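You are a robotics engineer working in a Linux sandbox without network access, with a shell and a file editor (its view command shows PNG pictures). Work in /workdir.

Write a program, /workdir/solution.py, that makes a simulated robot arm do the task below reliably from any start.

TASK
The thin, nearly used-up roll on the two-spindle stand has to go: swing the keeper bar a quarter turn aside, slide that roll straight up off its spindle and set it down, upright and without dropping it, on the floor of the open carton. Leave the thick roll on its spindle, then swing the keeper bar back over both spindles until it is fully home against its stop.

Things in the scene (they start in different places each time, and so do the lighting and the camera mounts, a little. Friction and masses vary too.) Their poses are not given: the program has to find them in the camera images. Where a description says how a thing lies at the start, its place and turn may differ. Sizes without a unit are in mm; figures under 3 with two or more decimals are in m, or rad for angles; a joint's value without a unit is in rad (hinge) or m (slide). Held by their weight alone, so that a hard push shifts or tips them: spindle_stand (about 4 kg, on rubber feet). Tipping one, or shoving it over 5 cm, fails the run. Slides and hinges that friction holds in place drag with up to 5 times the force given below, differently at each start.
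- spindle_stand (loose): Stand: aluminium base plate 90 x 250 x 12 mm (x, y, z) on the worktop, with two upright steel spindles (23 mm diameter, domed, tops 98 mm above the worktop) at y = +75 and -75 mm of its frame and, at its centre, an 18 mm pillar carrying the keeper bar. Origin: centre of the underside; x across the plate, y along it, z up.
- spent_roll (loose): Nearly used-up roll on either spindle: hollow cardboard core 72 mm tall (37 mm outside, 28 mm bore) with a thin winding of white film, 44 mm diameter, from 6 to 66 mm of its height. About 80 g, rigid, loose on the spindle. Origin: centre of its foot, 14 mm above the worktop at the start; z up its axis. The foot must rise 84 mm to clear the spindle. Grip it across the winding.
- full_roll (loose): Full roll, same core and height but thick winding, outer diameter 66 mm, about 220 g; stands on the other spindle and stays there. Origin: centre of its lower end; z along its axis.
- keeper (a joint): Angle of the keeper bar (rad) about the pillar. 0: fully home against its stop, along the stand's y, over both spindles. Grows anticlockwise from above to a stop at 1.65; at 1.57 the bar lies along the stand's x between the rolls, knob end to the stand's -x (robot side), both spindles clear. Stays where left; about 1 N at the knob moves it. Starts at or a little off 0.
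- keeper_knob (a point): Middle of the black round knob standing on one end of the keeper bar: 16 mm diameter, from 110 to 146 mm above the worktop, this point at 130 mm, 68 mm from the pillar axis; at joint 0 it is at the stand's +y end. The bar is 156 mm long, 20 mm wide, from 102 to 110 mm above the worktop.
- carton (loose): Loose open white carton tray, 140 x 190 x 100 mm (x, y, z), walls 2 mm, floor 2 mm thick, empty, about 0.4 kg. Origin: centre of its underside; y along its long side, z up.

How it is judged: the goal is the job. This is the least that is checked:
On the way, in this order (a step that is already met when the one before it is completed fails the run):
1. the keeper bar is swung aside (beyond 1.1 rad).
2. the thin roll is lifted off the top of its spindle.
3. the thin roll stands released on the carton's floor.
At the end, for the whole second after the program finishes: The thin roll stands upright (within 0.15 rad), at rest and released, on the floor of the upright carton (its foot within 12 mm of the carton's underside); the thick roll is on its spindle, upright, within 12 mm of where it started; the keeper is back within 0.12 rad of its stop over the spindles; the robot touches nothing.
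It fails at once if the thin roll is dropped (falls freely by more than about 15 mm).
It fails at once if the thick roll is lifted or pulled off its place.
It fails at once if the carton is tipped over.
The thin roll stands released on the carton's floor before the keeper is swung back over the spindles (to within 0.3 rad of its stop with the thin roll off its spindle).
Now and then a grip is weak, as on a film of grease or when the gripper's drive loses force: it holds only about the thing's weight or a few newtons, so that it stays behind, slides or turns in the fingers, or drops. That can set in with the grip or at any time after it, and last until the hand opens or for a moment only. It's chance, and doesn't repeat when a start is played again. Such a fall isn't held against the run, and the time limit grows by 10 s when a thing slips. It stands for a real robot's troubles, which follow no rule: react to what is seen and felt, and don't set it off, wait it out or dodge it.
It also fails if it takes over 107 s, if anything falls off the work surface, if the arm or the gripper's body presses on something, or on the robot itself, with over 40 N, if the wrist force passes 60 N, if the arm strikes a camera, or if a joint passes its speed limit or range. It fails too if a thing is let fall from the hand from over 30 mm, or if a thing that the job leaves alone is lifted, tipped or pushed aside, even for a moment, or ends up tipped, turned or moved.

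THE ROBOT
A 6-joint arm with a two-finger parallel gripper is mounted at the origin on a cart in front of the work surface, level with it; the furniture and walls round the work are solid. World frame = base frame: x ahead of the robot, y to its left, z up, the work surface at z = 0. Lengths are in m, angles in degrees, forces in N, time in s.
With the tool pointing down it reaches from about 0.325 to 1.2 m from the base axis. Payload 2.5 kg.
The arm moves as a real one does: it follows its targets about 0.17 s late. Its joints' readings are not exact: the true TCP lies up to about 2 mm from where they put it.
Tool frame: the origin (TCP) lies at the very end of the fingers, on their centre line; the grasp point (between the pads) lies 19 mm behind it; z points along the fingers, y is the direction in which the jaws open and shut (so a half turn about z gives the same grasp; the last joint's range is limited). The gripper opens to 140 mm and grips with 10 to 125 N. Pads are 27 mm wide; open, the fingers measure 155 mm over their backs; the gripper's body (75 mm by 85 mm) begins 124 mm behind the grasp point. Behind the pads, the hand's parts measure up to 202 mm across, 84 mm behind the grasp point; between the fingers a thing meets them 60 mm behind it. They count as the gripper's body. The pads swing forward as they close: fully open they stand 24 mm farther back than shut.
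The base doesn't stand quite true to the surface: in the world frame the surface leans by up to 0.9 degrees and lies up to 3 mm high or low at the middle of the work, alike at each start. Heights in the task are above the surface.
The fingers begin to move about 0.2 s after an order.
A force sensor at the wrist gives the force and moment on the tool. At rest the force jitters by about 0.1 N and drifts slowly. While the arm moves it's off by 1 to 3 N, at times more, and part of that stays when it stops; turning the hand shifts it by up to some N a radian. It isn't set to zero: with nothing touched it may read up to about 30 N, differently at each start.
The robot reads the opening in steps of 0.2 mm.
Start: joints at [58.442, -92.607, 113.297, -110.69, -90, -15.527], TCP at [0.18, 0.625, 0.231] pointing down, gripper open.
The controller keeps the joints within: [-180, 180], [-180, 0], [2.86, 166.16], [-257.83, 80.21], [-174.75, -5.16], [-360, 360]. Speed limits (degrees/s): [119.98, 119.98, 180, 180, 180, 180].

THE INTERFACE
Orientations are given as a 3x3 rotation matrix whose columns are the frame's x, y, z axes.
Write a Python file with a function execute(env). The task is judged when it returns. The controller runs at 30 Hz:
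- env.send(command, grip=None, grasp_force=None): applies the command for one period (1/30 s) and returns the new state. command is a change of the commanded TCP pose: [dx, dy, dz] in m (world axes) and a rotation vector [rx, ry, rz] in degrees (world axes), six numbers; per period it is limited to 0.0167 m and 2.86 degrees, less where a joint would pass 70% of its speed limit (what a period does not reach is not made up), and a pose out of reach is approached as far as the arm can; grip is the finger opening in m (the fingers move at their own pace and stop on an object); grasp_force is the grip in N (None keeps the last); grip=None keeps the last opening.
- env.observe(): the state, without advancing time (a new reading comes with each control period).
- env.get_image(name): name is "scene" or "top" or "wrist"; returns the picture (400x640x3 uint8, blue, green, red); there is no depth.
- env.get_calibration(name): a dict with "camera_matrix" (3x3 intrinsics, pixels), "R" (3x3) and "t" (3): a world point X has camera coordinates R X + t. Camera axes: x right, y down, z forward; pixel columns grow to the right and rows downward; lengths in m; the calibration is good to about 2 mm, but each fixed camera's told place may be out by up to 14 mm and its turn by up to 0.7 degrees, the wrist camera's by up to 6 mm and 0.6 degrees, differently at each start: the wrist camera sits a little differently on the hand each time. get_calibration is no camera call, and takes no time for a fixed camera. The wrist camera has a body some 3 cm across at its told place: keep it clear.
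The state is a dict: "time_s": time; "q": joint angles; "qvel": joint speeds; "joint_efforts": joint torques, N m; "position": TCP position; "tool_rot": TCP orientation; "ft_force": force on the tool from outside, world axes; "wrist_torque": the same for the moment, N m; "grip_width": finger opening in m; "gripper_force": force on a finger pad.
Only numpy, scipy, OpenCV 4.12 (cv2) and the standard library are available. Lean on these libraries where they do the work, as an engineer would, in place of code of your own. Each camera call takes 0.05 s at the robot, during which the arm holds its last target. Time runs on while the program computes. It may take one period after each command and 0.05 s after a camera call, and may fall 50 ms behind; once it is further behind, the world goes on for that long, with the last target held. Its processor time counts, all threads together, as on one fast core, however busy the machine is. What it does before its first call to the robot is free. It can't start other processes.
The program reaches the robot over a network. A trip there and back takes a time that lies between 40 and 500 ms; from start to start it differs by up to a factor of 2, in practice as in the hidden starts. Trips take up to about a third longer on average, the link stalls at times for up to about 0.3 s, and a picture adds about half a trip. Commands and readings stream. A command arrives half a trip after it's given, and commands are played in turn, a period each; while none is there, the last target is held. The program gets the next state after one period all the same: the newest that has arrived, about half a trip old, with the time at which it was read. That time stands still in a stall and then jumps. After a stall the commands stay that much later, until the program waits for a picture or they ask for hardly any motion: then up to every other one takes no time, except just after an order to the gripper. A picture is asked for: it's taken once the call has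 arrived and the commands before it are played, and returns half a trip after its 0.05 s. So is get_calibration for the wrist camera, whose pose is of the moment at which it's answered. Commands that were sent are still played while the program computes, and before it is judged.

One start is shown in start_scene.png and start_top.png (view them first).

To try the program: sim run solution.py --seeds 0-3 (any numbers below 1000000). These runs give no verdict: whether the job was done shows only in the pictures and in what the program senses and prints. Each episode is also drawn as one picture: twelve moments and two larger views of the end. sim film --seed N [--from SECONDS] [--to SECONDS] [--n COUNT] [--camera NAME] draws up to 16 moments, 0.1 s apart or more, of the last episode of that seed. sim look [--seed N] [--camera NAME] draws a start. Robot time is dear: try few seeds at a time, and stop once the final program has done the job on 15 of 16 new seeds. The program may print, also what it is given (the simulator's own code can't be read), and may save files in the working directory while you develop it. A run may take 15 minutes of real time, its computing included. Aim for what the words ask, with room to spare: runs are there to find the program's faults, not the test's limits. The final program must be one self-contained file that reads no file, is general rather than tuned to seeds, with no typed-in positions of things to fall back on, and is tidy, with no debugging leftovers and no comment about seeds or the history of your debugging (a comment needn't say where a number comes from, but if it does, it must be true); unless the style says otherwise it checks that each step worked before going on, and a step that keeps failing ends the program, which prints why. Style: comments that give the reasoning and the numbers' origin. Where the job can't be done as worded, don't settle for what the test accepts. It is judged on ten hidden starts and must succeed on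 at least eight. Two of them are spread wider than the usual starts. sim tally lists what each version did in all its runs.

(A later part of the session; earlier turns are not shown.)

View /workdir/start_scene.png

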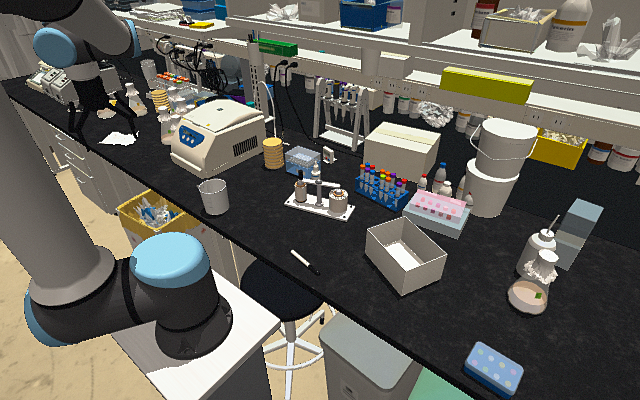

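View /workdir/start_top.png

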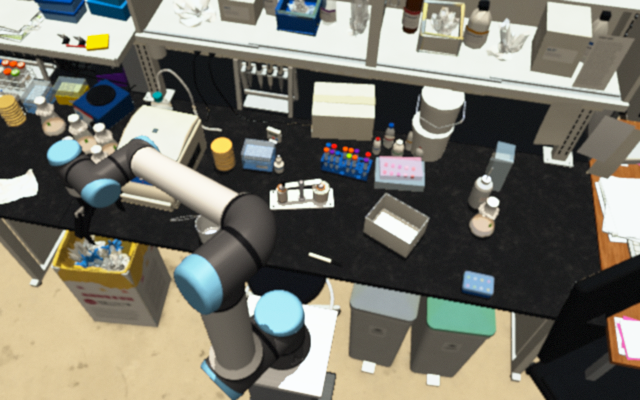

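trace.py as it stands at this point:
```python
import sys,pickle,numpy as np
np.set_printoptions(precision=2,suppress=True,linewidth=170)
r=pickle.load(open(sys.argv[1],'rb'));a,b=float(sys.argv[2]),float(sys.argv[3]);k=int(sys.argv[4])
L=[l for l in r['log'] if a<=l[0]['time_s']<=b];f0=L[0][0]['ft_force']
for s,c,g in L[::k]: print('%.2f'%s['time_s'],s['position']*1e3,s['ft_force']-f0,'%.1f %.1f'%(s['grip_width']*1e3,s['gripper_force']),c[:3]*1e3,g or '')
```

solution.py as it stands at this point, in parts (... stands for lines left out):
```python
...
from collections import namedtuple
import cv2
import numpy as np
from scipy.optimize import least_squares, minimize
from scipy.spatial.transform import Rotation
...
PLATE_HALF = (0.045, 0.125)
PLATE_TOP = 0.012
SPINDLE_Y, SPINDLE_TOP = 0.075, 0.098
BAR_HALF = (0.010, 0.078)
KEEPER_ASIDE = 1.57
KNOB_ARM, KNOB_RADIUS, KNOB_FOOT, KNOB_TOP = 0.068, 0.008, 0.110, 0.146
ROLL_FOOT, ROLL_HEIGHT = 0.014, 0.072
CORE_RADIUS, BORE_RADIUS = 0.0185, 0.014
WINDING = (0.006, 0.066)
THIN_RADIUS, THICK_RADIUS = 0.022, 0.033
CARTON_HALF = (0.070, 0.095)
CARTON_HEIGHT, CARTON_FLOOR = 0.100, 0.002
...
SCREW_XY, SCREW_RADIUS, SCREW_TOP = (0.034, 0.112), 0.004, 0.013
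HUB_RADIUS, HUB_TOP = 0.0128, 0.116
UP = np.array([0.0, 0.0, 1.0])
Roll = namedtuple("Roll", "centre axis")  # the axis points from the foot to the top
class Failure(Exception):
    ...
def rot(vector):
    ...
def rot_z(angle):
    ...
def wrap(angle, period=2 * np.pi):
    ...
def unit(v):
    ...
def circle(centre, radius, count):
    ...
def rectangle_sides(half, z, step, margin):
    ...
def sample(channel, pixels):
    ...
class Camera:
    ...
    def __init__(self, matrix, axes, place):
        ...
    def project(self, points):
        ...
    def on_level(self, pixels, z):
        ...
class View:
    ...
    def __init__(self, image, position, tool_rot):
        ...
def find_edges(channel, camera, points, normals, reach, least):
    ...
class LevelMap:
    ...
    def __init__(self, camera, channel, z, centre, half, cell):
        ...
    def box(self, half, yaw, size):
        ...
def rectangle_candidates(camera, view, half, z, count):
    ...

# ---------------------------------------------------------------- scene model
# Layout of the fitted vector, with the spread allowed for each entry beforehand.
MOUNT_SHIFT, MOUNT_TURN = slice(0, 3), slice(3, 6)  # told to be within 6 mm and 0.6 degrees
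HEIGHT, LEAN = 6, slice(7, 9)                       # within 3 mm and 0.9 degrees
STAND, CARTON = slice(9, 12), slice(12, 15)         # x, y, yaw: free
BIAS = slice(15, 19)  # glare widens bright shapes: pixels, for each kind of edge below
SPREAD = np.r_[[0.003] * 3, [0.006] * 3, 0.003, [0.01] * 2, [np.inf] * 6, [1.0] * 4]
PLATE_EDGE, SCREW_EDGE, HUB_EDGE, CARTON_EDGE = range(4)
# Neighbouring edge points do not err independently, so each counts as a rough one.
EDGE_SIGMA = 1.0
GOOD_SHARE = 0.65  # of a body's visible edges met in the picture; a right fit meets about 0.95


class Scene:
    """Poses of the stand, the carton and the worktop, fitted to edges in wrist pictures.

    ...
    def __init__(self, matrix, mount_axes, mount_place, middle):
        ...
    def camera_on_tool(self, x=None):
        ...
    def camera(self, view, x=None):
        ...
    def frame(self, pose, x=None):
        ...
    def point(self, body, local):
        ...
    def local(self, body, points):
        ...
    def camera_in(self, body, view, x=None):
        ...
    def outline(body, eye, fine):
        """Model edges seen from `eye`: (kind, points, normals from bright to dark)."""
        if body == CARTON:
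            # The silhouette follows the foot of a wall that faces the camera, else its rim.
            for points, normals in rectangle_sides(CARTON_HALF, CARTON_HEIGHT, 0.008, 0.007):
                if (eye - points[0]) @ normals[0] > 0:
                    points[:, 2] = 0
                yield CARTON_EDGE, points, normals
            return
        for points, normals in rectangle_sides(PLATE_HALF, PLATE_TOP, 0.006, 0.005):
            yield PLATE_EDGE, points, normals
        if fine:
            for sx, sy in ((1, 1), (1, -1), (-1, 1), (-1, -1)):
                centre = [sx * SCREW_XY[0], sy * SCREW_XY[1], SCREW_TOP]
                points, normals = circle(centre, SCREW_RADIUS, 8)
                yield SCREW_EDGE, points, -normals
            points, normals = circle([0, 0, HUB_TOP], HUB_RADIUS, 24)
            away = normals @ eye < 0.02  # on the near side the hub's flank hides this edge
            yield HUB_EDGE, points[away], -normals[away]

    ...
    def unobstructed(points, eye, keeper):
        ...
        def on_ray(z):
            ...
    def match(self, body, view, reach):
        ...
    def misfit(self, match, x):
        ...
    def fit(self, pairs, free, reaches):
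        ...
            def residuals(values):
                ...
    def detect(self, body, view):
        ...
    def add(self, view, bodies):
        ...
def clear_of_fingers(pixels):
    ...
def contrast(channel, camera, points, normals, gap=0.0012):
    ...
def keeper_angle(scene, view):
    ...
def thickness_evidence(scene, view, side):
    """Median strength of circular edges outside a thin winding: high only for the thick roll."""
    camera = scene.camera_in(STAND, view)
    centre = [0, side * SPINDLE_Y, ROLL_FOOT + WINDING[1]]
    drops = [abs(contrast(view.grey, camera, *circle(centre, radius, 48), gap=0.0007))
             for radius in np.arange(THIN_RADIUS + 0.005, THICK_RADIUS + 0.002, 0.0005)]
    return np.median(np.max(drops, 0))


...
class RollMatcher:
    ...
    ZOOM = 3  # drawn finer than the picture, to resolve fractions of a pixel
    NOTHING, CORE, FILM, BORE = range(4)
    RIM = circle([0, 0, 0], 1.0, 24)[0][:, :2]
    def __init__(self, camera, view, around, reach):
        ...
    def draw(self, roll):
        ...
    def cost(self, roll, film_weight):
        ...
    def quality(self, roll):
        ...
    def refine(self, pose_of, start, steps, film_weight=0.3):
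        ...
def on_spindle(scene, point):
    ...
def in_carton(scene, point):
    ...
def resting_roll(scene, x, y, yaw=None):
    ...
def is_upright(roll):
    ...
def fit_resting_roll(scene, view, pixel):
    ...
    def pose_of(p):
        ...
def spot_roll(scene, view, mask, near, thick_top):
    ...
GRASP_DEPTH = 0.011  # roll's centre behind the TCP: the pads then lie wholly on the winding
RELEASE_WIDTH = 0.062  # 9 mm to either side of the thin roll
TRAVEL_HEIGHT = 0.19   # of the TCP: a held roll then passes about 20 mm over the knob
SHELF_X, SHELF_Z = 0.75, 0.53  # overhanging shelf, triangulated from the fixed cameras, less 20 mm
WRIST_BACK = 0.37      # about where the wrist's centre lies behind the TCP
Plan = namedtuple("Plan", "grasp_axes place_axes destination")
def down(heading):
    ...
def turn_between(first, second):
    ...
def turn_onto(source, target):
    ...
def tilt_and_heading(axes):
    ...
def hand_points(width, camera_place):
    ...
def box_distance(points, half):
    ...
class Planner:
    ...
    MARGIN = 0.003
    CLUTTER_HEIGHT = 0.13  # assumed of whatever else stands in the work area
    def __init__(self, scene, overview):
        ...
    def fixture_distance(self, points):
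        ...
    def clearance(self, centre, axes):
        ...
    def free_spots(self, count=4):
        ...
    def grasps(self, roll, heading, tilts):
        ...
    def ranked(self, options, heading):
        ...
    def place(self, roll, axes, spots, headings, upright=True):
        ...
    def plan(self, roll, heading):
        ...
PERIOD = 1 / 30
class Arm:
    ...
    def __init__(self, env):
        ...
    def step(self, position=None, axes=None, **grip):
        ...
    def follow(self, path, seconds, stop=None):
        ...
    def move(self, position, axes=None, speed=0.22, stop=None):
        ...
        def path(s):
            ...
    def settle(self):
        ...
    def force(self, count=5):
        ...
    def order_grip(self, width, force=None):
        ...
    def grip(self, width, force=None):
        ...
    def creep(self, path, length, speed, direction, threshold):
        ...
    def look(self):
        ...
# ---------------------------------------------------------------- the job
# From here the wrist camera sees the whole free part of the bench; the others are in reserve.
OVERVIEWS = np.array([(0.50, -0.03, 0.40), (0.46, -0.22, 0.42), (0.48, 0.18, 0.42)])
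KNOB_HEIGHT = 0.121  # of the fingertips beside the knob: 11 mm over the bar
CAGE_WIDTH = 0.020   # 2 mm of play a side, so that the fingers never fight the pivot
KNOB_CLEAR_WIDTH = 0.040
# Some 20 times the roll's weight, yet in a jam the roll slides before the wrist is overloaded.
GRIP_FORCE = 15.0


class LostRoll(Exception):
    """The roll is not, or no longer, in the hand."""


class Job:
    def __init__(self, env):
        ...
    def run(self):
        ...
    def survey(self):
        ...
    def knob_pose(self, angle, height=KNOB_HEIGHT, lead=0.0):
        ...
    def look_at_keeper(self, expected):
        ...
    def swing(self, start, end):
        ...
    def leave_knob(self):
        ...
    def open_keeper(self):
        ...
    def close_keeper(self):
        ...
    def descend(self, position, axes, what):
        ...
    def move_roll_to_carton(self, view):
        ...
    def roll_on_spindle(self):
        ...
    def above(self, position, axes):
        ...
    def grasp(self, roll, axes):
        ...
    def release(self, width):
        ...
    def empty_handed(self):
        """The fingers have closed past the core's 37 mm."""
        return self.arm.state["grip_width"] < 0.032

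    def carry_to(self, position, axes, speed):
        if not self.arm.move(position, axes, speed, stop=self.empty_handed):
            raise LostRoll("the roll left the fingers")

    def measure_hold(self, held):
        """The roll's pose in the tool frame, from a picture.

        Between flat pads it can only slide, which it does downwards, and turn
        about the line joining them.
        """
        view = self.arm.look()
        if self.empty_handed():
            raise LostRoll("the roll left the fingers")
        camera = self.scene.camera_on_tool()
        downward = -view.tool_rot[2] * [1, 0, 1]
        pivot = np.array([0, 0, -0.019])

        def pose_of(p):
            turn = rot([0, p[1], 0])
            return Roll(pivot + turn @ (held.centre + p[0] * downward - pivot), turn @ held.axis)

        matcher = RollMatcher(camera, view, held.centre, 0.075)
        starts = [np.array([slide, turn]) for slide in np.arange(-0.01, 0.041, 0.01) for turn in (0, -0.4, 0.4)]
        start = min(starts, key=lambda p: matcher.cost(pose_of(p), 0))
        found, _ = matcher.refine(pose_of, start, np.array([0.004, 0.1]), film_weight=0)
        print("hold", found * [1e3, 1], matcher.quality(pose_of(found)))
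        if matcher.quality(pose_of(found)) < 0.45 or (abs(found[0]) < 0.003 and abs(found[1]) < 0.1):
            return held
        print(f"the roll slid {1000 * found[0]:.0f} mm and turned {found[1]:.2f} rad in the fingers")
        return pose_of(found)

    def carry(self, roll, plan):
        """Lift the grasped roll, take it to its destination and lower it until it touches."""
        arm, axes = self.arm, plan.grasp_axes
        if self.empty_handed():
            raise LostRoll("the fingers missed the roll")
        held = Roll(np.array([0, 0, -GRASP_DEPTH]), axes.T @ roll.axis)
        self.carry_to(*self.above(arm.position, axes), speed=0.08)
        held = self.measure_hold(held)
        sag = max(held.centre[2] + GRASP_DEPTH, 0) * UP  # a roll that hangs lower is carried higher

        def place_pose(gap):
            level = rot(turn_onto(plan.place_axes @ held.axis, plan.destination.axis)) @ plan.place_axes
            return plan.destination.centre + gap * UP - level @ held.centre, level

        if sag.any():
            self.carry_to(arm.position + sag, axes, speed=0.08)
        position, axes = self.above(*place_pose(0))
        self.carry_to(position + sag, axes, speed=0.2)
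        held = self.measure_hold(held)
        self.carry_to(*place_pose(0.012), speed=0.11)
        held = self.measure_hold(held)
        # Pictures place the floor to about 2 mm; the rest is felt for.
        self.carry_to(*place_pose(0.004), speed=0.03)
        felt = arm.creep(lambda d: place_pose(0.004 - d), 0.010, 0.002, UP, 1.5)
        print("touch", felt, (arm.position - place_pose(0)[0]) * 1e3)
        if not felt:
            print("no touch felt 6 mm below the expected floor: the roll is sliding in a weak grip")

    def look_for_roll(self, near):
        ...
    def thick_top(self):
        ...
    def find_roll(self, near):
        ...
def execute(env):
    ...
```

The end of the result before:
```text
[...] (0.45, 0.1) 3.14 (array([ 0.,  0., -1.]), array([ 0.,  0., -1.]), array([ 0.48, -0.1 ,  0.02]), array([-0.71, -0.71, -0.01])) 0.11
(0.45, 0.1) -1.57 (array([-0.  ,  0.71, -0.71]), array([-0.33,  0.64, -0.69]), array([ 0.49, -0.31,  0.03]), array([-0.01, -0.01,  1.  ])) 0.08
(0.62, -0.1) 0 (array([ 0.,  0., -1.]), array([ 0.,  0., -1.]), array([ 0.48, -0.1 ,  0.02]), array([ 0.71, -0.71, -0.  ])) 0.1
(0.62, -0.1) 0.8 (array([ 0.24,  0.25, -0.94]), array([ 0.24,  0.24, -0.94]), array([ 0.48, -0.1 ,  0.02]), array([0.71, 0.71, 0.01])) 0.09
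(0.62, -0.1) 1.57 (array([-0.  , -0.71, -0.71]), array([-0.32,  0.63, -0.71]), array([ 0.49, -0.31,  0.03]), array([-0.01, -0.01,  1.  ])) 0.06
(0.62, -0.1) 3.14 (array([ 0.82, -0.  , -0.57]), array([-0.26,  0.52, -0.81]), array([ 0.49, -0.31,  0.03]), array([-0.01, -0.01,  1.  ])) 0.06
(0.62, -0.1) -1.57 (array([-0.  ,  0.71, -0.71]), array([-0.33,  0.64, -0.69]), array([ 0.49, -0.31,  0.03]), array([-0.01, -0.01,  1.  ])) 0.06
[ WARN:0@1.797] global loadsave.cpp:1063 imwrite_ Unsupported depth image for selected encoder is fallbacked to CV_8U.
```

```bash
cd /workdir; cat > t3.py <<'E'
from solution import *
import pickle,time,sys,glob
np.set_printoptions(precision=2,suppress=True,linewidth=180)
def go(S):
    ms=[S.match(b,v,2) for b,v in S.views]
    def res(p,use):
        x=p[:19];k,f,cx,cy=p[19:]*use;o=[]
        for m in ms:
            seen=S.camera_in(m['body'],m['view'],x).project(m['points'])
            c=S.matrix[:2,2];n=(seen-c)/S.matrix[0,0]
            seen=c+[cx*1e3,cy*1e3]+(seen-c)*(1+f+k*(n**2).sum(1,keepdims=True))
            o.append(np.sum((m['pixels']-seen)*m['across'],1)-x[BIAS][m['kinds']])
        return np.r_[np.concatenate(o),x/SPREAD*.3,p[19:]*1]
    for use in ([0,0,0,0],[1,0,0,0],[1,1,0,0],[1,1,1,1]):
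        r=least_squares(res,np.r_[S.x,0,0,0,0],args=(np.array(use),),loss='cauchy',f_scale=.4,x_scale='jac')
        print(round(r.cost,1),r.x[:11]*1e3,r.x[15:19],r.x[19:]*1e3)
    print(S.matrix.ravel())
for f in sorted(glob.glob('d/v*')):
    o=pickle.load(open(f,'rb'))[2:]
    V=[View(im,s['position'],s['tool_rot']) for n,im,c,s in o]
    c,s=o[0][2:];R=s['tool_rot']
    S=Scene(c['camera_matrix'],R.T@c['R'].T,R.T@(-c['R'].T@c['t']-s['position']),(0.5,-0.03))
    S.detect(STAND,V[0]),S.detect(CARTON,V[0])
    for i,b in [(0,[STAND,CARTON]),(4,[CARTON]),(1,[STAND]),(2,[STAND]),(3,[STAND])]: S.add(V[i],b)
    go(S)
r=pickle.load(open('d/r9605465.pkl','rb'))
V=[View(im,s['position'],s['tool_rot']) for n,im,s in r['ims']]
c,s=r['cal'];R=s['tool_rot']
S=Scene(c['camera_matrix'],R.T@c['R'].T,R.T@(-c['R'].T@c['t']-s['position']),(0.5,-0.03))
S.detect(STAND,V[0]),S.detect(CARTON,V[0])
V[4].keeper=1.57
for i,b in [(0,[STAND,CARTON]),(1,[CARTON,STAND]),(3,[STAND]),(4,[STAND]),(2,[STAND])]: S.add(V[i],b)
go(S)
E
OMP_NUM_THREADS=1 python3 t3.py
```

```text
12.6 [  4.59  -3.65  -0.34 -11.05  -0.58   6.71  -0.34   3.33   9.41 572.46 169.67] [ 0.15 -0.04  0.92  0.54] [0. 0. 0. 0.]
11.9 [  4.94  -3.16   0.01  -9.89  -1.7    7.9    0.01   2.42  10.19 572.58 169.75] [ 0.13 -0.07  0.91  0.67] [-5.61  0.    0.    0.  ]
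11.9 [  4.95  -3.15  -0.31  -9.84  -1.45   7.89  -0.31   2.37  10.45 572.57 169.76] [ 0.13 -0.07  0.87  0.71] [-6.18  1.54  0.    0.  ]
11.9 [  4.96  -2.92  -0.56 -11.22  -0.61   7.96  -0.56   2.32  10.2  572.57 169.76] [ 0.13 -0.06  0.88  0.78] [-6.01  2.6   0.63 -0.22]
[318.49   0.   318.24   0.   318.49 201.37   0.     0.     1.  ]
12.3 [  3.95   3.02  -0.94  -4.75  -0.85   6.68  -0.95   1.63   6.81 557.33  87.03] [-0.1  -0.23  0.42  0.42] [0. 0. 0. 0.]
12.0 [  4.13   3.47  -0.81  -3.68  -1.43   7.01  -0.81   1.37   7.59 557.33  87.07] [-0.11 -0.25  0.41  0.5 ] [-3.77  0.    0.    0.  ]
11.5 [  4.04   3.39  -2.19  -3.91   0.07   7.25  -2.18   2.68   7.73 557.31  87.05] [-0.11 -0.23  0.4   0.63] [-6.77  7.01  0.    0.  ]
10.7 [  4.06   4.18  -2.77  -8.62  -1.15   7.29  -2.76   2.99   8.2  557.37  87.03] [-0.14 -0.27  0.41  0.8 ] [-4.6   8.74  2.19  0.56]
[318.49   0.   318.24   0.   318.49 201.37   0.     0.     1.  ]
15.9 [  6.07  -0.63  -1.08   3.4   -3.4   -0.09  -1.08  -1.37  12.37 583.97  58.68] [-0.12 -0.04  0.47  0.48] [0. 0. 0. 0.]
15.3 [  6.24  -0.05  -0.93   4.75  -4.04   0.36  -0.93  -1.27  12.61 583.97  58.75] [-0.1  -0.05  0.42  0.56] [-9.71  0.    0.    0.  ]
15.2 [  6.3   -0.18  -1.78   4.42  -3.27   0.49  -1.78  -0.92  12.79 583.97  58.73] [-0.11 -0.04  0.43  0.56] [-11.57   4.73   0.     0.  ]
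14.0 [  6.13   0.24  -1.83  -1.99   3.49   0.05  -1.83  -0.62  13.05 583.91  58.74] [-0.09 -0.06  0.4   0.66] [-0.11  3.75  2.45 -2.15]
[318.49   0.   318.24   0.   318.49 201.37   0.     0.     1.  ]
21.2 [  3.42  -3.98  -0.04 -11.74   2.77   1.34  -2.12   4.62   7.25 572.27 169.99] [ 0.23 -0.29  0.57  0.67] [0. 0. 0. 0.]
21.2 [  3.4   -3.97  -0.03 -11.72   2.83   1.35  -2.17   4.63   7.27 572.27 170.  ] [ 0.22 -0.29  0.58  0.66] [0.45 0.   0.   0.  ]
21.2 [  3.38  -3.96   0.35 -11.72   2.5    1.43  -1.89   4.82   7.18 572.28 170.02] [ 0.23 -0.29  0.61  0.61] [ 1.31 -1.98  0.    0.  ]
21.0 [  3.34  -3.61   0.11 -14.88   2.47   1.14  -2.01   5.35   6.26 572.3  169.97] [ 0.21 -0.29  0.68  0.87] [-1.76 -0.44  1.35  0.13]
[318.49   0.   318.24   0.   318.49 201.37   0.     0.     1.  ]
```

```bash
cd /workdir; python3 - <<'E'
s=open('part3.py').read()
a=s.index("    def measure_hold");b=s.index("        sag = max(")
s=s[:a]+'''    def picture_of_hold(self, held):
        view = self.arm.look()
        if self.empty_handed():
            raise LostRoll("the roll is not in the fingers")
        return RollMatcher(self.scene.camera_on_tool(), view, held.centre, 0.075)

    def measure_hold(self, held, offset):
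        """The roll's pose in the tool frame, from a picture in which it seems shifted by `offset`.

        Between flat pads it can only slide, which it does downwards, and turn
        about the line joining them.
        """
        matcher = self.picture_of_hold(held)
        downward = -self.arm.axes[2] * [1, 0, 1]

        def pose_of(p, shift=offset):
            turn = rot([0, p[1], 0])
            centre = GRASP_POINT + turn @ (held.centre + p[0] * downward - GRASP_POINT)
            return Roll(centre + shift, turn @ held.axis)

        starts = [np.array([slide, turn])
                  for slide in np.arange(-0.01, 0.041, 0.005) for turn in (0, -0.4, 0.4)]
        start = min(starts, key=lambda p: matcher.cost(pose_of(p), 0))
        found, _ = matcher.refine(pose_of, start, np.array([0.004, 0.1]), film_weight=0)
        print("hold", found * [1e3, 1], matcher.quality(pose_of(found)))
        if matcher.quality(pose_of(found)) < 0.45 or (abs(found[0]) < 0.003 and abs(found[1]) < 0.1):
            return held
        print(f"the roll slid {1000 * found[0]:.0f} mm and turned {found[1]:.2f} rad in the fingers")
        return pose_of(found, shift=0)

    def carry(self, roll, plan):
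        """Lift the grasped roll, take it to its destination and lower it until it touches."""
        arm, axes = self.arm, plan.grasp_axes
        held = Roll(np.array([0, 0, -GRASP_DEPTH]), axes.T @ roll.axis)
        # While the roll still rests on its support, note how a sound hold looks.
        offset, _ = self.picture_of_hold(held).refine(
            lambda p: Roll(held.centre + p, held.axis), np.zeros(3), np.full(3, 0.002), film_weight=0)
        print("offset", offset * 1e3)
        self.carry_to(*self.above(arm.position, axes), speed=0.08)
        held = self.measure_hold(held, offset)
'''+s[b:]
s=s.replace("self.measure_hold(held)","self.measure_hold(held, offset)")
s=s.replace("GRIP_FORCE = 15.0\n","GRIP_FORCE = 15.0\nGRASP_POINT = np.array([0, 0, -0.019])\n")
open('part3.py','w').write(s)
E
cat part1.py part2.py part3.py > solution.py
cat >> harness.py <<'E'
_ka=keeper_angle
def keeper_angle(s,v):
    a=_ka(s,v); print('keeper %.3f'%a, s.x[:15]*1e3); return a
_te=thickness_evidence
def thickness_evidence(s,v,side):
    a=_te(s,v,side); print('thick',side,a); return a
_fr=fit_resting_roll
def fit_resting_roll(*a):
    q,r=_fr(*a); print('roll q %.2f'%q,r.centre,r.axis); return q,r
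E
cat solution.py harness.py > dev.py; sim run dev.py --seeds 1-4
```

```text
seed 1: ran (49.45 s, 1.25 s of it while the program computed)
  peaks (forces smoothed over 0.04 s; joint_speed as a share of its limit): {'wrist_N': 11.71, 'joint_speed': 0.65}
  printed:
    [8.6] keeper 0.090 [    2.686     1.376     0.579    -7.47      2.735     4.85     -2.778     2.788     4.902   557.995    86.831   269.831   580.404  -308.505 -1484.08 ]
    [15.9] keeper 1.565 [    2.945     3.301     0.777    -4.597     1.502     3.019    -3.777     4.789     7.407   557.206    86.943   272.073   580.661  -308.944 -1481.82 ]
    [15.9] thick -1 10.977539
    [15.9] thick 1 59.28418
    [20.7] offset [-1.584 -0.73   1.29 ]
    [23.4] hold [0.765 0.011] 0.9273041051159301
    [25.8] hold [0.077 0.004] 0.9270310992595876
    [28.2] hold [0.603 0.008] 0.929825257068268
    [31.4] touch True [0.    0.    0.222]
    [34.4] roll q 0.79 [ 0.581 -0.309  0.033] [-0.005 -0.007  1.   ]
    [37.5] keeper 1.565 [    2.973     3.409     0.991    -4.284     1.442     3.019    -3.828     4.729     7.925   557.181    87.014   272.544   580.674  -308.803 -1481.846]
    [48.1] keeper -0.005 [    2.889     3.52      0.836    -3.975     1.64      2.802    -3.696     4.869     9.021   557.175    87.046   272.785   580.707  -308.758 -1481.54 ]
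    [48.1] done: the thin roll stands in the carton and the keeper is home
    d/r9334232.pkl
seed 2: ran (52.07 s, 1.35 s of it while the program computed)
  peaks (forces smoothed over 0.04 s; joint_speed as a share of its limit): {'wrist_N': 12.15, 'joint_speed': 0.65}
  printed:
    [9.3] keeper 0.075 [   2.556   -2.468    0.993    0.96     3.042    1.431   -3.598    5.002    9.134  584.938   58.958 -247.482  529.722 -222.656  -94.821]
    [17.1] keeper 1.550 [   4.82    -1.176    0.104    2.257   -0.297  -11.167   -2.683    4.424   11.498  583.858   58.506 -234.769  532.382 -223.558  -82.028]
    [17.1] thick -1 24.65625
    [17.1] thick 1 74.51123
    [22.0] offset [-2.239 -0.36   4.501]
    [24.8] hold [0.78  0.013] 0.9414142608157828
    [27.4] hold [1.204 0.021] 0.9203874978768414
    [29.6] hold [1.66  0.025] 0.9223311942897958
    [32.5] touch True [0.    0.    1.068]
    [35.7] roll q 0.86 [ 0.533 -0.223  0.033] [-0.004 -0.011  1.   ]
    [38.3] keeper 1.545 [   4.813   -1.119   -0.399    2.399   -0.116  -12.043   -2.632    4.59    12.175  583.897   58.581 -233.982  532.598 -223.699  -81.35 ]
    [50.6] keeper -0.005 [   4.703   -0.873   -0.545    2.963    0.201  -12.196   -2.719    5.229   13.029  583.931   58.643 -233.879  532.706 -223.7    -81.331]
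    [50.6] done: the thin roll stands in the carton and the keeper is home
    d/r9250670.pkl
seed 3: ran (48.28 s, 1.18 s of it while the program computed)
  peaks (forces smoothed over 0.04 s; joint_speed as a share of its limit): {'wrist_N': 13.57, 'joint_speed': 0.69}
  printed:
    [9.8] keeper 0.065 [   0.546   -1.84     2.447   -6.676    2.704   -2.652   -2.628    4.109    8.417  467.161  101.382   55.301  519.404 -280.149 1016.342]
    [16.8] keeper 1.580 [  -0.29    -0.536    2.281   -4.588    3.469   -1.91    -3.776    3.583    8.868  466.702  102.083   55.105  518.715 -280.628 1015.661]
    [16.8] thick -1 47.520996
    [16.8] thick 1 75.18555
    [21.4] offset [-1.967 -0.123  1.786]
    [24.0] hold [2.449 0.028] 0.9200760290540068
    [26.2] hold [2.447 0.025] 0.9087439705486652
    [28.3] hold [2.838 0.03 ] 0.9165761350389572
    [30.9] touch True [0.    0.    1.141]
    [33.8] roll q 0.79 [ 0.519 -0.281  0.032] [-0.004 -0.009  1.   ]
    [36.7] keeper 1.580 [  -0.404   -0.518    2.382   -4.531    3.55    -1.681   -3.882    3.579    9.331  466.697  102.167   54.65   518.589 -280.569 1015.453]
    [46.9] keeper 0.000 [  -0.57    -0.524    2.145   -4.513    3.99    -1.861   -3.731    4.822    9.707  466.737  102.193   54.958  518.734 -280.621 1015.382]
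    [46.9] done: the thin roll stands in the carton and the keeper is home
    d/r9575894.pkl
seed 4: ran (52.08 s, 1.08 s of it while the program computed)
  peaks (forces smoothed over 0.04 s; joint_speed as a share of its limit): {'wrist_N': 8.2, 'joint_speed': 0.67}
  printed:
    [9.6] keeper 0.085 [   -0.35     -0.342    -2.002    -3.814     0.179     6.603    -4.964     6.891     7.943   591.22     49.163  -249.355   537.333  -418.787 -1530.208]
    [16.9] keeper 1.560 [   -0.568    -0.493    -2.918    -4.157     0.593     6.538    -4.46      4.701     7.678   591.225    49.192  -249.007   537.164  -419.153 -1530.27 ]
    [16.9] thick -1 7.411133
    [16.9] thick 1 66.50293
    [21.7] offset [-3.403 -1.098  6.903]
    [24.4] hold [ 0.18  -0.004] 0.9085295400063024
    [27.3] hold [ 0.162 -0.005] 0.8643790171478055
    [29.5] hold [ 0.551 -0.003] 0.8553704169598488
    [32.6] touch True [0.    0.    0.443]
    [35.7] roll q 0.71 [ 0.538 -0.42   0.031] [-0.005 -0.008  1.   ]
    [39.4] keeper 1.560 [   -0.527    -0.466    -3.296    -4.151     0.532     6.398    -4.165     3.385     8.051   591.203    49.22   -248.734   537.111  -419.279 -1529.891]
    [50.6] keeper -0.005 [   -0.779    -0.407    -3.474    -3.897     1.061     6.173    -4.143     5.05      9.057   591.232    49.312  -248.65    537.288  -419.258 -1529.941]
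    [50.6] done: the thin roll stands in the carton and the keeper is home
    d/r0106504.pkl
seed 1 drawn, picture: /workdir/pics/film_11_1.png
seed 2 drawn, picture: /workdir/pics/film_11_2.png
seed 3 drawn, picture: /workdir/pics/film_11_3.png
seed 4 drawn, picture: /workdir/pics/film_11_4.png
4 run
```

```bash
cd /workdir; cat > ld.py <<'E'
from solution import *
import pickle,time,sys,glob
np.set_printoptions(precision=2,suppress=True,linewidth=180)
def load(f):
    r=pickle.load(open(f,'rb'))
    V=[View(im,s['position'],s['tool_rot']) for n,im,s in r['ims']]
    c,s=r['cal'];R=s['tool_rot']
    S=Scene(c['camera_matrix'],R.T@c['R'].T,R.T@(-c['R'].T@c['t']-s['position']),(0.5,-0.03))
    S.detect(STAND,V[0]),S.detect(CARTON,V[0])
    V[3].keeper=1.57
    for i,b in [(0,[STAND,CARTON]),(1,[CARTON,STAND]),(2,[STAND]),(3,[STAND])]: S.add(V[i],b)
    return r,V,S
E
cat > t4.py <<'E'
from ld import *
out=[]
for f in ['9334232','9250670','9575894','0106504']:
    r,V,S=load(f'd/r{f}.pkl'); x=S.x.copy();V[-2].keeper=1.57
    for i in (0,1,2,3,-2,-1):
        S.x=x.copy(); sh=S.fit([(STAND,V[i])],np.r_[STAND],(3,2)); print(i,np.round(sh,2),(S.x-x)[STAND]*1e3,r['ims'][i][2]['qvel'])
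    S.x=x
    c=S.camera_in(STAND,V[3]);P=np.stack(np.broadcast_arrays(np.arange(-.05,.05,.0003)[:,None],np.arange(-.13,.13,.0003),.08),-1)
    out.append(sample(V[3].grey,c.project(P)))
    T=np.array([l[0]['time_s'] for l in r['log']]);F=np.array([l[0]['ft_force'] for l in r['log']]);F-=F[0]
    print([(int(t),round(float(np.linalg.norm(F[(T>=t)&(T<t+1)],axis=1).max()),1)) for t in range(8,int(T[-1])) if np.linalg.norm(F[(T>=t)&(T<t+1)],axis=1).max()>6])
cv2.imwrite('m.png',np.vstack([np.hstack(out[:2]),np.hstack(out[2:])]).astype('uint8'))
E
OMP_NUM_THREADS=1 python3 t4.py; python3 trace.py d/r9575894.pkl 40 45.5 3
```

View /workdir/m.png

```text
0 [0.99] [ 0.05 -0.17 -0.05] [ 0.05  0.05 -0.04 -0.   -0.06  0.05]
1 [0.99] [ 0.04 -0.31 -0.38] [-0.07 -0.01 -0.07 -0.01  0.05 -0.03]
2 [1.] [-0.01  0.01 -0.77] [-0.03 -0.01  0.04 -0.03 -0.05  0.01]
3 [0.97] [-0.05  0.11  0.96] [-0.08  0.02 -0.03  0.1  -0.12 -0.  ]
-2 [0.96] [-0.06  0.12  1.32] [ 0.04 -0.05  0.07 -0.04  0.03  0.01]
-1 [0.98] [ 0.01 -0.11  0.24] [-0.02 -0.06  0.07  0.1  -0.01  0.01]
[(31, 12.5), (45, 6.3)]
0 [0.99] [-0.2   0.02  0.32] [ 0.01  0.01  0.07 -0.    0.06 -0.01]
1 [0.9] [ 0.36  0.04 -1.07] [-0.01  0.06  0.05 -0.04  0.04 -0.05]
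2 [0.99] [ 0.01 -0.    0.3 ] [-0.06 -0.02 -0.05 -0.06  0.06 -0.01]
3 [0.92] [-0.12  0.06 -0.01] [-0.04 -0.02 -0.01 -0.02 -0.06  0.04]
-2 [0.93] [ 0.01  0.1  -0.42] [ 0.05 -0.05  0.03 -0.08 -0.02 -0.08]
-1 [0.97] [ 0.06 -0.11 -0.65] [ 0.09 -0.03 -0.03  0.04 -0.05  0.09]
[(12, 7.2), (13, 8.3), (21, 6.6), (32, 13.2), (41, 6.7), (42, 7.1), (47, 8.3), (48, 9.0)]
0 [0.99] [ 0.07 -0.54  0.28] [-0.07  0.08  0.01 -0.05  0.04  0.03]
1 [0.99] [ 0.01 -0.14 -1.42] [ 0.01  0.08  0.12 -0.05 -0.09 -0.14]
2 [0.98] [-0.01  0.05  0.69] [ 0.04 -0.01  0.03 -0.09  0.13 -0.03]
3 [0.99] [-0.03  0.17  0.78] [-0.01 -0.05 -0.04  0.13 -0.02 -0.04]
-2 [0.98] [ 0.12  0.17 -1.07] [ 0.1  -0.01  0.05  0.04  0.1   0.08]
-1 [0.97] [-0.   -0.04  0.66] [ 0.05  0.04 -0.    0.14 -0.04 -0.03]
[(30, 10.9), (31, 14.5), (44, 6.1)]
0 [1.] [-0.08  0.02  0.02] [-0.09 -0.03  0.01  0.04 -0.08 -0.02]
1 [0.99] [ 0.03 -0.14  0.12] [-0.05  0.   -0.06 -0.01  0.02 -0.02]
2 [1.] [-0.03 -0.03 -0.55] [-0.02 -0.03 -0.07 -0.06  0.02  0.08]
3 [0.96] [0.02 0.06 0.26] [-0.03  0.06 -0.04 -0.02  0.06 -0.  ]
-2 [0.95] [0.01 0.07 0.35] [-0.   -0.04 -0.03 -0.08  0.02 -0.  ]
-1 [0.97] [-0.12 -0.12 -0.27] [-0.02  0.04  0.1   0.06  0.09  0.15]
[(12, 6.7), (13, 8.5), (14, 7.2), (21, 7.1), (32, 7.9), (48, 6.8)]
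40.01 [408.29 136.4  118.21] [0. 0. 0.] 19.9 1.2 [1.63 1.51 0.02] 
40.11 [411.95 141.81 118.25] [ 0.51 -0.17 -1.36] 19.9 1.2 [1.73 1.32 0.02] 
40.21 [416.22 146.89 118.33] [ 0.08 -0.13 -1.04] 19.9 1.2 [1.78 1.11 0.02] 
40.31 [420.93 151.52 118.38] [ 0.82  0.18 -1.61] 19.9 1.2 [1.77 0.89 0.01] 
40.41 [425.96 155.63 118.43] [ 0.61  0.22 -1.42] 19.9 1.1 [1.7  0.68 0.01] 
40.49 [430.35 158.6  118.52] [ 1.35  0.13 -2.08] 19.9 1.1 [1.57 0.5  0.01] 
40.59 [435.56 161.55 118.5 ] [-0.57 -1.33 -2.17] 19.9 1.1 [1.4  0.34 0.01] 
40.71 [441.54 164.22 118.54] [ 0.92 -0.81 -1.91] 19.9 1.0 [1.19 0.22 0.01] 
40.81 [446.33 165.87 118.58] [ 1.6  -0.33 -1.99] 19.9 1.0 [0.96 0.13 0.  ] 
40.88 [449.61 166.79 118.6 ] [ 1.06 -0.69 -1.77] 19.9 1.0 [0.7  0.07 0.  ] 
41.01 [454.4  167.81 118.62] [ 1.67 -1.06 -2.34] 19.9 0.9 [0.42 0.03 0.  ] 
41.10 [457.21 168.28 118.64] [ 1.37 -1.59 -2.26] 19.9 0.9 [0.14 0.01 0.  ] 
41.22 [459.94 168.6  118.71] [ 2.01 -1.2  -1.8 ] 19.9 0.9 [0. 0. 0.] 
41.30 [461.18 168.74 118.71] [ 1.77 -1.54 -1.48] 19.9 0.9 [0. 0. 0.] 
41.41 [461.99 168.82 118.69] [ 1.49 -1.56 -1.76] 19.9 0.8 [0. 0. 0.] 
41.50 [462.25 168.85 118.69] [ 1.52 -1.08 -1.9 ] 19.9 0.8 [0. 0. 0.] 
41.61 [462.34 168.86 118.7 ] [ 1.59 -1.26 -1.83] 19.9 0.8 [0. 0. 0.] 
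41.71 [462.37 168.85 118.7 ] [ 1.4  -1.35 -1.91] 19.9 0.8 [0. 0. 0.] 
41.80 [462.37 168.88 118.69] [ 1.58 -1.25 -1.79] 19.9 0.8 [0. 0. 0.] 
41.91 [462.36 168.86 118.7 ] [ 1.47 -1.23 -1.88] 19.9 0.8 [0.03 0.   0.  ] 
42.00 [462.36 168.85 118.7 ] [ 1.43 -1.27 -1.81] 19.9 0.8 [0.03 0.   0.  ] 
42.08 [462.41 168.85 118.7 ] [ 1.42 -1.26 -1.89] 19.9 0.8 [0.03 0.   0.  ] 
42.20 [462.51 168.83 118.69] [ 1.46 -1.23 -1.91] 19.9 0.8 [0.03 0.   0.  ] 
42.30 [462.59 168.85 118.71] [ 1.41 -1.22 -1.82] 19.9 0.8 [0.03 0.   0.  ] 
42.42 [462.69 168.89 118.69] [ 1.51 -1.1  -1.77] 19.9 0.8 [0.03 0.   0.  ] 
42.51 [462.77 168.88 118.68] [ 1.48 -1.36 -1.9 ] 19.9 0.8 [0.03 0.   0.  ] 
42.61 [462.9  168.88 118.71] [ 1.39 -1.15 -1.79] 19.9 0.8 [0.03 0.   0.  ] 
42.70 [463.   168.89 118.73] [ 1.44 -1.16 -1.68] 19.9 0.8 [0.03 0.   0.  ] 
42.81 [463.08 168.88 118.68] [ 1.62 -1.23 -1.88] 19.9 0.8 [0.03 0.   0.  ] 
42.91 [463.18 168.9  118.7 ] [ 1.41 -1.11 -1.83] 19.9 0.8 [0.03 0.   0.  ] 
42.99 [463.27 168.9  118.69] [ 1.24 -1.02 -1.85] 19.9 0.8 [0.03 0.   0.  ] 
43.10 [463.36 168.9  118.68] [ 1.47 -1.08 -2.03] 19.9 0.8 [0.03 0.   0.  ] 
43.20 [463.46 168.91 118.69] [ 1.5  -1.1  -1.65] 19.9 0.8 [0.03 0.   0.  ] 
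43.31 [463.62 168.92 118.76] [ 1.36 -1.06 -1.67] 19.9 0.8 [0.03 0.   0.  ] 
43.41 [463.71 168.94 118.74] [ 1.28 -1.33 -1.75] 19.9 0.8 [0.03 0.   0.  ] 
43.51 [463.77 168.92 118.7 ] [ 1.36 -1.23 -1.77] 19.9 0.8 [0.03 0.   0.  ] 
43.60 [463.86 168.93 118.71] [ 1.51 -1.12 -1.67] 19.9 0.8 [0.03 0.   0.  ] 
43.70 [463.97 168.95 118.69] [ 1.23 -1.24 -1.73] 19.9 0.8 [0.03 0.   0.  ] 
43.79 [464.04 168.94 118.69] [ 1.24 -1.15 -1.63] 19.9 0.8 [0.03 0.   0.  ] 
43.91 [464.17 168.95 118.7 ] [ 1.22 -1.   -1.88] 19.9 0.8 [0.03 0.   0.  ] 
44.01 [464.27 168.96 118.7 ] [ 1.32 -1.08 -1.74] 19.9 0.8 [0.03 0.   0.  ] 
44.11 [464.36 168.95 118.71] [ 1.41 -1.05 -1.83] 19.9 0.8 [0.03 0.   0.  ] 
44.20 [464.44 168.94 118.69] [ 1.14 -1.01 -1.89] 19.9 0.8 [0.03 0.   0.  ] 
44.30 [464.58 168.96 118.72] [ 1.37 -0.99 -1.79] 19.9 0.8 [0.03 0.   0.  ] 
44.41 [464.67 168.96 118.71] [ 1.4  -1.01 -1.77] 19.9 0.8 [0.03 0.   0.  ] 
44.49 [464.76 168.95 118.69] [ 1.11 -1.07 -1.63] 19.9 1.0 [0.03 0.   0.  ] 
44.60 [464.78 168.95 118.64] [ 0.33 -1.4  -1.03] 19.9 1.3 [0.03 0.   0.  ] 
44.71 [464.89 168.94 118.68] [-0.33 -1.67 -0.59] 19.9 1.7 [-0.57 -0.03 -0.  ] 
44.81 [464.93 168.94 118.63] [-0.76 -1.65 -0.09] 19.9 2.0 [0. 0. 0.] 
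44.88 [464.94 168.92 118.63] [-1.25 -1.77  0.17] 19.9 2.1 [0. 0. 0.] 
45.02 [464.75 168.93 118.68] [ 0.99 -1.39 -1.6 ] 19.9 0.9 [0. 0. 0.] 
45.10 [464.71 168.94 118.69] [ 1.52 -0.77 -2.04] 19.9 0.7 [0. 0. 0.] 
45.21 [464.72 168.97 118.73] [ 1.81 -0.48 -2.08] 19.9 0.6 [0. 0. 0.] 
45.32 [464.81 169.05 118.8 ] [ 3.05  0.73 -1.68] 34.1 0.0 [0. 0. 0.] 
45.39 [464.89 169.05 118.87] [ 2.94  0.89 -1.82] 40.1 0.0 [0.   0.   0.63] 
45.50 [464.87 169.03 118.85] [ 2.75  0.86 -1.74] 40.1 0.0 [0.   0.   3.83]
```

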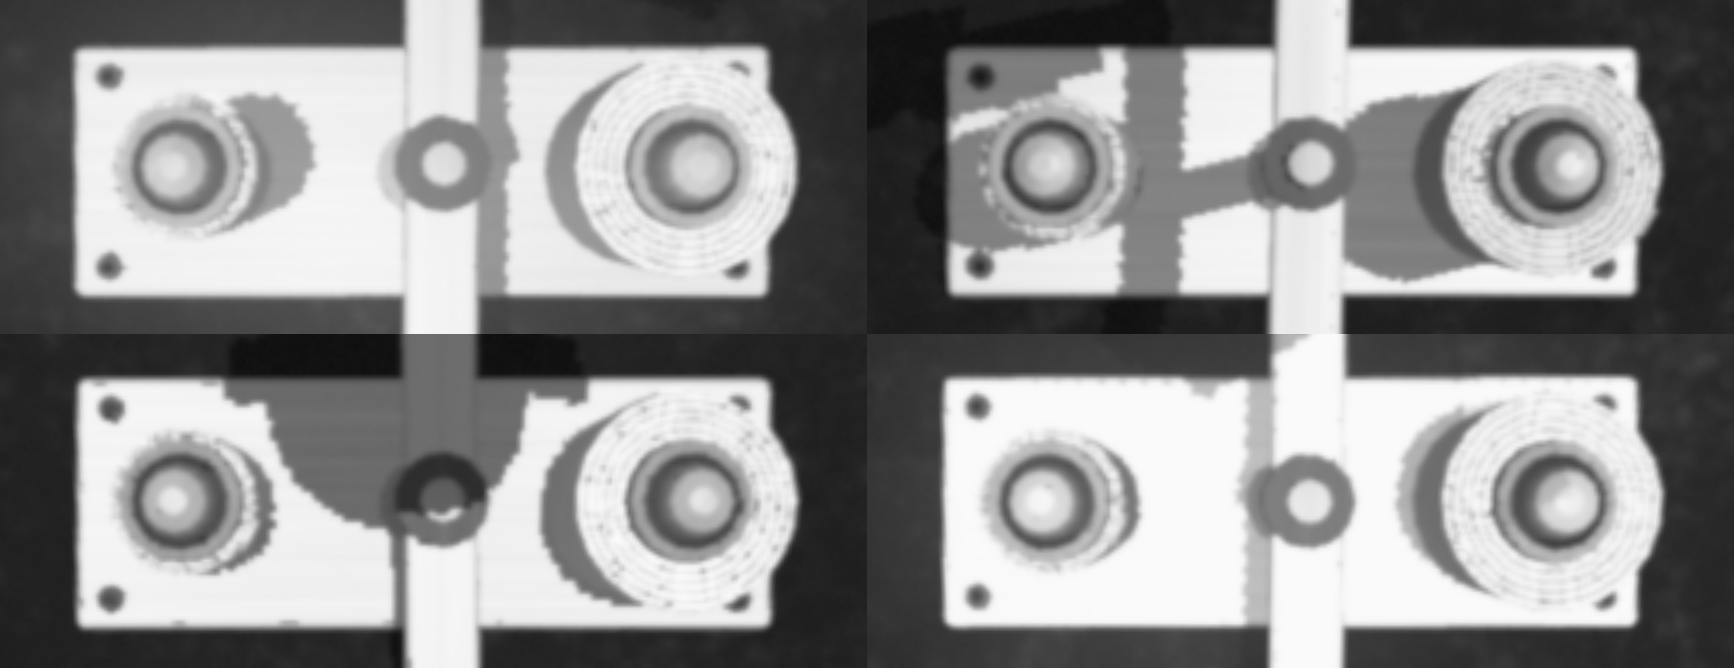

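```bash
cd /workdir; python3 - <<'E'
s=open('part1.py').read()
s=s.replace('''            yield PLATE_EDGE, points, normals
''','''            # Where the plate's flank shows, its top edge cannot be told from its foot.
            if not fine or (eye - points[0]) @ normals[0] < 0.2 * eye[2]:
                yield PLATE_EDGE, points, normals
''')
s=s.replace("EDGE_SIGMA = 1.0","EDGE_SIGMA = 1.5").replace("[0.006] * 3","[0.005] * 3")
open('part1.py','w').write(s)
s=open('part2.py').read()
s=s.replace('''Median strength of circular edges outside a thin winding: high only for the thick roll.''','''Median strength of the edge where a thick winding's rim would be, wherever it sits in its play.''')
s=s.replace('''[abs(contrast(view.grey, camera, *circle(centre, radius, 48), gap=0.0007))
             for radius in np.arange(THIN_RADIUS + 0.005, THICK_RADIUS + 0.002, 0.0005)]''','''[contrast(view.grey, camera, *circle(centre, THICK_RADIUS + play, 48))
             for play in np.linspace(-0.0025, 0.0025, 11)]''')
open('part2.py','w').write(s)
s=open('part3.py').read()
s=s.replace("abs(found[0]) < 0.003","abs(found[0]) < 0.004").replace("0.010, 0.002, UP","0.012, 0.002, UP").replace("felt 6 mm","felt 8 mm")
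open('part3.py','w').write(s)
E
cat part1.py part2.py part3.py > solution.py
cat > t4.py <<'E'
from ld import *
for f in ['9334232','9250670','9575894','0106504']:
    r,V,S=load(f'd/r{f}.pkl'); print(len(S.views),S.x[:15]*1e3,[thickness_evidence(S,V[3],s) for s in (-1,1)])
E
OMP_NUM_THREADS=1 python3 t4.py; cat solution.py harness.py > dev.py; sim run dev.py --seeds 5-12 | grep -v drawn | cut -c1-150
```

```text
6 [    2.89     3.1      0.18    -5.05     1.73     2.99    -2.94     4.07     7.15   557.2     86.99   272.18   580.65  -309.09 -1482.11] [np.float32(4.7700195), np.float32(83.24219)]
6 [   4.88   -1.4     0.74    1.84   -0.61   -7.82   -2.98    4.21    9.79  583.94   58.36 -238.13  531.81 -223.35  -84.87] [np.float32(14.712891), np.float32(108.15625)]
6 [  -0.11   -0.5     1.5    -4.64    2.92   -1.51   -2.85    3.06    9.33  466.65  102.09   54.79  518.56 -280.8  1015.37] [np.float32(50.58545), np.float32(103.58008)]
6 [   -0.42    -0.48    -3.08    -4.21     0.38     5.86    -3.64     3.18     8.46   591.18    49.22  -248.4    537.22  -419.11 -1529.81] [np.float32(1.605957), np.float32(97.66406)]
seed 5: ran (49.27 s, 1.14 s of it while the program computed)
  peaks (forces smoothed over 0.04 s; joint_speed as a share of its limit): {'wrist_N': 8.43, 'joint_speed': 0.69}
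  printed:
    [8.7] keeper 0.115 [  -3.259   -2.709   -0.637   -2.02    -1.51    -4.308   -2.59     3.933    7.394  545.584  240.783 -125.901  477.05  -239.526 
    [15.7] keeper 1.575 [  -3.686   -2.128   -1.385   -1.873   -0.899   -6.104   -2.821    3.225    6.822  545.112  241.166 -124.503  477.044 -240.369
    [15.7] thick -1 49.304688
    [15.7] thick 1 5.3950195
    [20.1] offset [-1.18  -0.488  5.206]
    [22.7] hold [-0.01   0.004] 0.9351710030822766
    [26.2] hold [-0.344 -0.011] 0.9018734617177301
    [28.4] hold [ 0.439 -0.   ] 0.9194435006523038
    [31.5] touch True [0.    0.    0.152]
    [34.4] roll q 0.83 [ 0.478 -0.241  0.034] [-0.003 -0.007  1.   ]
    [37.2] keeper 1.570 [  -3.749   -2.179   -1.781   -2.136   -0.76    -6.407   -2.747    3.018    7.002  545.061  241.202 -123.721  477.042 -240.577
    [47.8] keeper 0.000 [  -3.931   -2.128   -1.962   -1.875   -0.221   -6.783   -2.726    3.646    7.703  545.104  241.274 -123.348  477.211 -240.562
    [47.8] done: the thin roll stands in the carton and the keeper is home
    d/r9400771.pkl
seed 6: ran (53.13 s, 1.2 s of it while the program computed)
  peaks (forces smoothed over 0.04 s; joint_speed as a share of its limit): {'wrist_N': 10.4, 'joint_speed': 0.69}
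  printed:
    [10.5] keeper 0.115 [   0.717   -2.124    2.675   -5.052    3.816   -3.414   -0.315    5.894    8.79   577.616  200.94   -66.784  492.284 -229.158
    [18.0] keeper 1.580 [  -0.203   -2.358    2.439   -5.126    4.907   -1.553   -0.759    5.732    8.792  577.902  201.509  -67.977  491.504 -229.061
    [18.0] thick -1 59.10547
    [18.0] thick 1 3.1293945
    [22.9] offset [-2.027 -0.17   5.995]
    [25.6] hold [ 0.247 -0.   ] 0.9255152078577988
    [29.1] hold [-0.149 -0.004] 0.9151626046580571
    [31.4] hold [0.906 0.013] 0.9198744311011949
    [34.0] touch True [0.   0.   1.34]
    [37.1] roll q 0.80 [ 0.493 -0.229  0.035] [-0.006 -0.009  1.   ]
    [39.8] keeper 1.580 [  -0.28    -2.404    2.063   -5.21     5.059   -1.619   -0.7      5.949    8.986  577.929  201.591  -67.624  491.486 -229.181
    [51.7] keeper -0.005 [  -0.356   -2.449    1.883   -5.236    5.383   -1.848   -0.662    6.457    9.148  577.991  201.639  -67.517  491.621 -229.21
    [51.7] done: the thin roll stands in the carton and the keeper is home
    d/r9613623.pkl
seed 7: ran (53.79 s, 0.9 s of it while the program computed)
  peaks (forces smoothed over 0.04 s; joint_speed as a share of its limit): {'wrist_N': 11.72, 'joint_speed': 0.69}
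  printed:
    [11.0] keeper 0.045 [   1.052    1.84    -1.055   -0.178    3.857    3.539   -0.868    4.31     6.685  543.263   63.27  -158.848  435.451 -377.051
    [18.4] keeper 1.570 [   0.051    1.913   -1.009    0.132    5.34     4.14    -1.225    4.591    6.876  543.416   63.72  -159.912  434.933 -376.988
    [18.4] thick -1 0.93847656
    [18.4] thick 1 85.930664
    [23.2] offset [-3.137 -0.822  4.923]
    [25.9] hold [0.458 0.007] 0.927077704145688
    [28.7] hold [0.321 0.001] 0.9143751803747007
    [30.9] hold [1.134 0.007] 0.9189165260278113
    [34.2] touch True [0.    0.    0.162]
    [37.3] roll q 0.79 [ 0.436 -0.378  0.034] [-0.005 -0.007  1.   ]
    [41.0] keeper 1.570 [   0.04     1.868   -1.1      0.       5.361    4.1     -1.161    4.334    7.185  543.404   63.742 -159.781  434.909 -377.03 
    [52.4] keeper -0.005 [  -0.08     1.997   -1.439    0.442    5.878    3.752   -0.85     5.37     8.361  543.52    63.805 -159.229  435.121 -377.01
    [52.4] done: the thin roll stands in the carton and the keeper is home
    d/r9431452.pkl
seed 8: ran (50.69 s, 1.23 s of it while the program computed)
  peaks (forces smoothed over 0.04 s; joint_speed as a share of its limit): {'wrist_N': 10.83, 'joint_speed': 0.65}
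  printed:
    [9.1] keeper 0.015 [   1.438   -1.075    0.796   -1.522    2.923   -2.603   -1.18    -0.557    5.054  545.458  250.598  174.393  444.042 -224.082 
    [16.4] keeper 1.565 [   1.309    1.079    0.611    0.764    2.433   -5.046   -1.525    1.453    5.625  544.166  250.846  178.27   444.209 -225.242
    [16.4] thick -1 45.960938
    [16.4] thick 1 1.109375
    [21.1] offset [-1.209 -1.118  4.271]
    [23.7] hold [0. 0.] 0.9326166890164732
    [27.2] hold [-0.497 -0.006] 0.9292955753532793
    [29.4] hold [0.133 0.001] 0.9309391726478694
    [33.0] touch True [ 0.     0.    -0.782]
    [35.8] roll q 0.82 [ 0.445 -0.225  0.035] [-0.001 -0.006  1.   ]
    [38.7] keeper 1.565 [   1.343    1.164    0.639    0.89     2.237   -4.9     -1.605    2.741    5.975  544.148  250.861  177.697  444.206 -225.255
    [49.3] keeper -0.005 [   1.167    1.307    0.433    1.321    2.675   -5.332   -1.473    2.548    7.039  544.13   250.901  177.949  444.257 -225.19
    [49.3] done: the thin roll stands in the carton and the keeper is home
    d/r9233669.pkl
seed 9: ran (50.0 s, 1.4 s of it while the program computed)
  peaks (forces smoothed over 0.04 s; joint_speed as a share of its limit): {'wrist_N': 11.36, 'joint_speed': 0.68}
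  printed:
    [8.6] keeper 0.100 [   0.505   -3.979    1.163   -2.185   -4.997    2.869   -2.623    4.966    5.8    519.562  -25.982  166.247  526.963 -369.576 
    [15.8] keeper 1.555 [   1.39    -2.924    1.299   -1.015   -7.086    1.134   -2.792    5.854    6.567  518.999  -26.248  167.409  527.332 -369.97 
    [15.8] thick -1 67.80908
    [15.8] thick 1 4.1796875
    [20.6] offset [-2.634 -1.017  5.177]
    [23.3] hold [0. 0.] 0.9036943858153543
    [26.1] hold [0. 0.] 0.8108522668808987
    [28.4] hold [0. 0.] 0.8315025173933812
    [31.6] touch True [ 0.     0.    -0.127]
    [34.6] roll q 0.46 [ 0.528 -0.37   0.033] [-0.006 -0.007  1.   ]
    [38.4] keeper 1.555 [   1.459   -2.895    1.485   -0.917   -7.264    1.237   -2.616    5.916    7.462  518.969  -26.181  168.236  527.304 -369.827
    [48.6] keeper 0.000 [   1.412   -2.821    1.38    -0.542   -6.996    1.034   -2.479    6.3      8.55   519.034  -26.049  168.491  527.468 -369.739
    [48.6] done: the thin roll stands in the carton and the keeper is home
    d/r9625364.pkl
seed 10: ran (51.25 s, 1.18 s of it while the program computed)
  peaks (forces smoothed over 0.04 s; joint_speed as a share of its limit): {'wrist_N': 13.68, 'joint_speed': 0.66}
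  printed:
    [9.3] keeper 0.085 [   2.874    2.575   -1.856   -6.453    0.956    1.427   -3.651    3.864    8.614  541.265  -18.173 -205.884  492.915 -305.714 
    [17.0] keeper 1.555 [   4.12     3.272   -1.95    -5.513   -1.502   -1.192   -3.467    3.882    9.106  540.851  -18.392 -202.262  493.583 -305.996
    [17.0] thick -1 4.169922
    [17.0] thick 1 69.99121
    [21.8] offset [-1.915 -0.119  2.499]
    [24.6] hold [0.602 0.012] 0.9302721830611582
    [26.8] hold [0.006 0.009] 0.9234562573113774
    [29.2] hold [0.5   0.013] 0.926674287740477
    [32.3] touch True [0.    0.    0.572]
    [35.6] roll q 0.86 [ 0.493 -0.307  0.032] [-0.004 -0.009  1.   ]
    [38.4] keeper 1.555 [   4.201    3.35    -2.061   -5.288   -1.566   -1.507   -3.433    3.648    9.611  540.864  -18.35  -201.893  493.667 -306.009
    [49.9] keeper -0.005 [   4.031    3.481   -2.39    -4.992   -1.022   -2.036   -3.321    4.891   10.511  540.946  -18.31  -201.794  493.914 -306.08
    [49.9] done: the thin roll stands in the carton and the keeper is home
    d/r9475441.pkl
seed 11: ran (53.8 s, 1.12 s of it while the program computed)
  peaks (forces smoothed over 0.04 s; joint_speed as a share of its limit): {'wrist_N': 10.07, 'joint_speed': 0.66}
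  printed:
    [9.7] keeper 0.025 [   4.145   -2.882   -0.636    3.909    2.222    4.041   -3.167    3.841    7.096  456.046  156.885 -285.46   572.594 -361.084 
    [17.3] keeper 1.555 [   4.458   -1.54    -1.389    5.263    2.076    3.201   -3.542    5.942    8.049  455.36   157.122 -284.43   573.159 -362.019
    [17.3] thick -1 70.51074
    [17.3] thick 1 3.1464844
    [22.1] offset [-1.319 -1.176  4.163]
    [24.8] hold [0.188 0.006] 0.9320925868347106
    [28.5] hold [0.667 0.007] 0.9245733275062676
    [30.8] hold [2.505 0.027] 0.8869462930197276
    [33.8] touch True [0.    0.    0.621]
    [37.0] roll q 0.83 [ 0.573 -0.363  0.032] [-0.006 -0.008  1.   ]
    [40.9] keeper 1.555 [   4.361   -1.373   -1.448    5.603    2.293    3.26    -3.528    6.181    8.729  455.342  157.223 -283.48   573.16  -362.027
    [52.3] keeper -0.005 [   4.321   -1.2     -1.583    6.104    2.515    3.327   -3.382    6.673    9.479  455.41   157.266 -283.653  573.228 -361.98
    [52.3] done: the thin roll stands in the carton and the keeper is home
    d/r9807501.pkl
seed 12: ran (52.94 s, 1.18 s of it while the program computed)
  peaks (forces smoothed over 0.04 s; joint_speed as a share of its limit): {'wrist_N': 9.43, 'joint_speed': 0.62}
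  printed:
    [9.9] keeper 0.025 [  -0.701    0.05     0.946   -6.465   -1.      -2.854   -1.349    6.22     8.873  460.084  254.879 -189.504  488.795 -375.161 
    [17.2] keeper 1.570 [  -1.009   -0.588    0.767   -7.185   -0.148   -3.07    -1.181    3.604    8.625  460.339  254.886 -189.716  488.676 -374.93 
    [17.2] thick -1 1.8520508
    [17.2] thick 1 104.39453
    [21.9] offset [-2.873 -0.512  4.934]
    [24.6] hold [0.256 0.006] 0.932456088298162
    [28.1] hold [-0.132 -0.004] 0.919716305081367
    [30.5] hold [0.326 0.002] 0.915176894243313
    [33.2] touch True [0.   0.   1.12]
    [36.2] roll q 0.80 [ 0.489 -0.375  0.034] [-0.004 -0.009  1.   ]
    [40.5] keeper 1.570 [  -0.997   -0.704    0.614   -7.312    0.029   -3.478   -1.065    1.549    8.676  460.351  254.906 -189.096  488.65  -374.935
    [51.6] keeper -0.005 [  -1.281   -0.633    0.484   -7.118    0.756   -3.728   -0.994    3.32     9.083  460.395  254.93  -188.721  488.853 -374.94
    [51.6] done: the thin roll stands in the carton and the keeper is home
    d/r9525980.pkl
8 run
```

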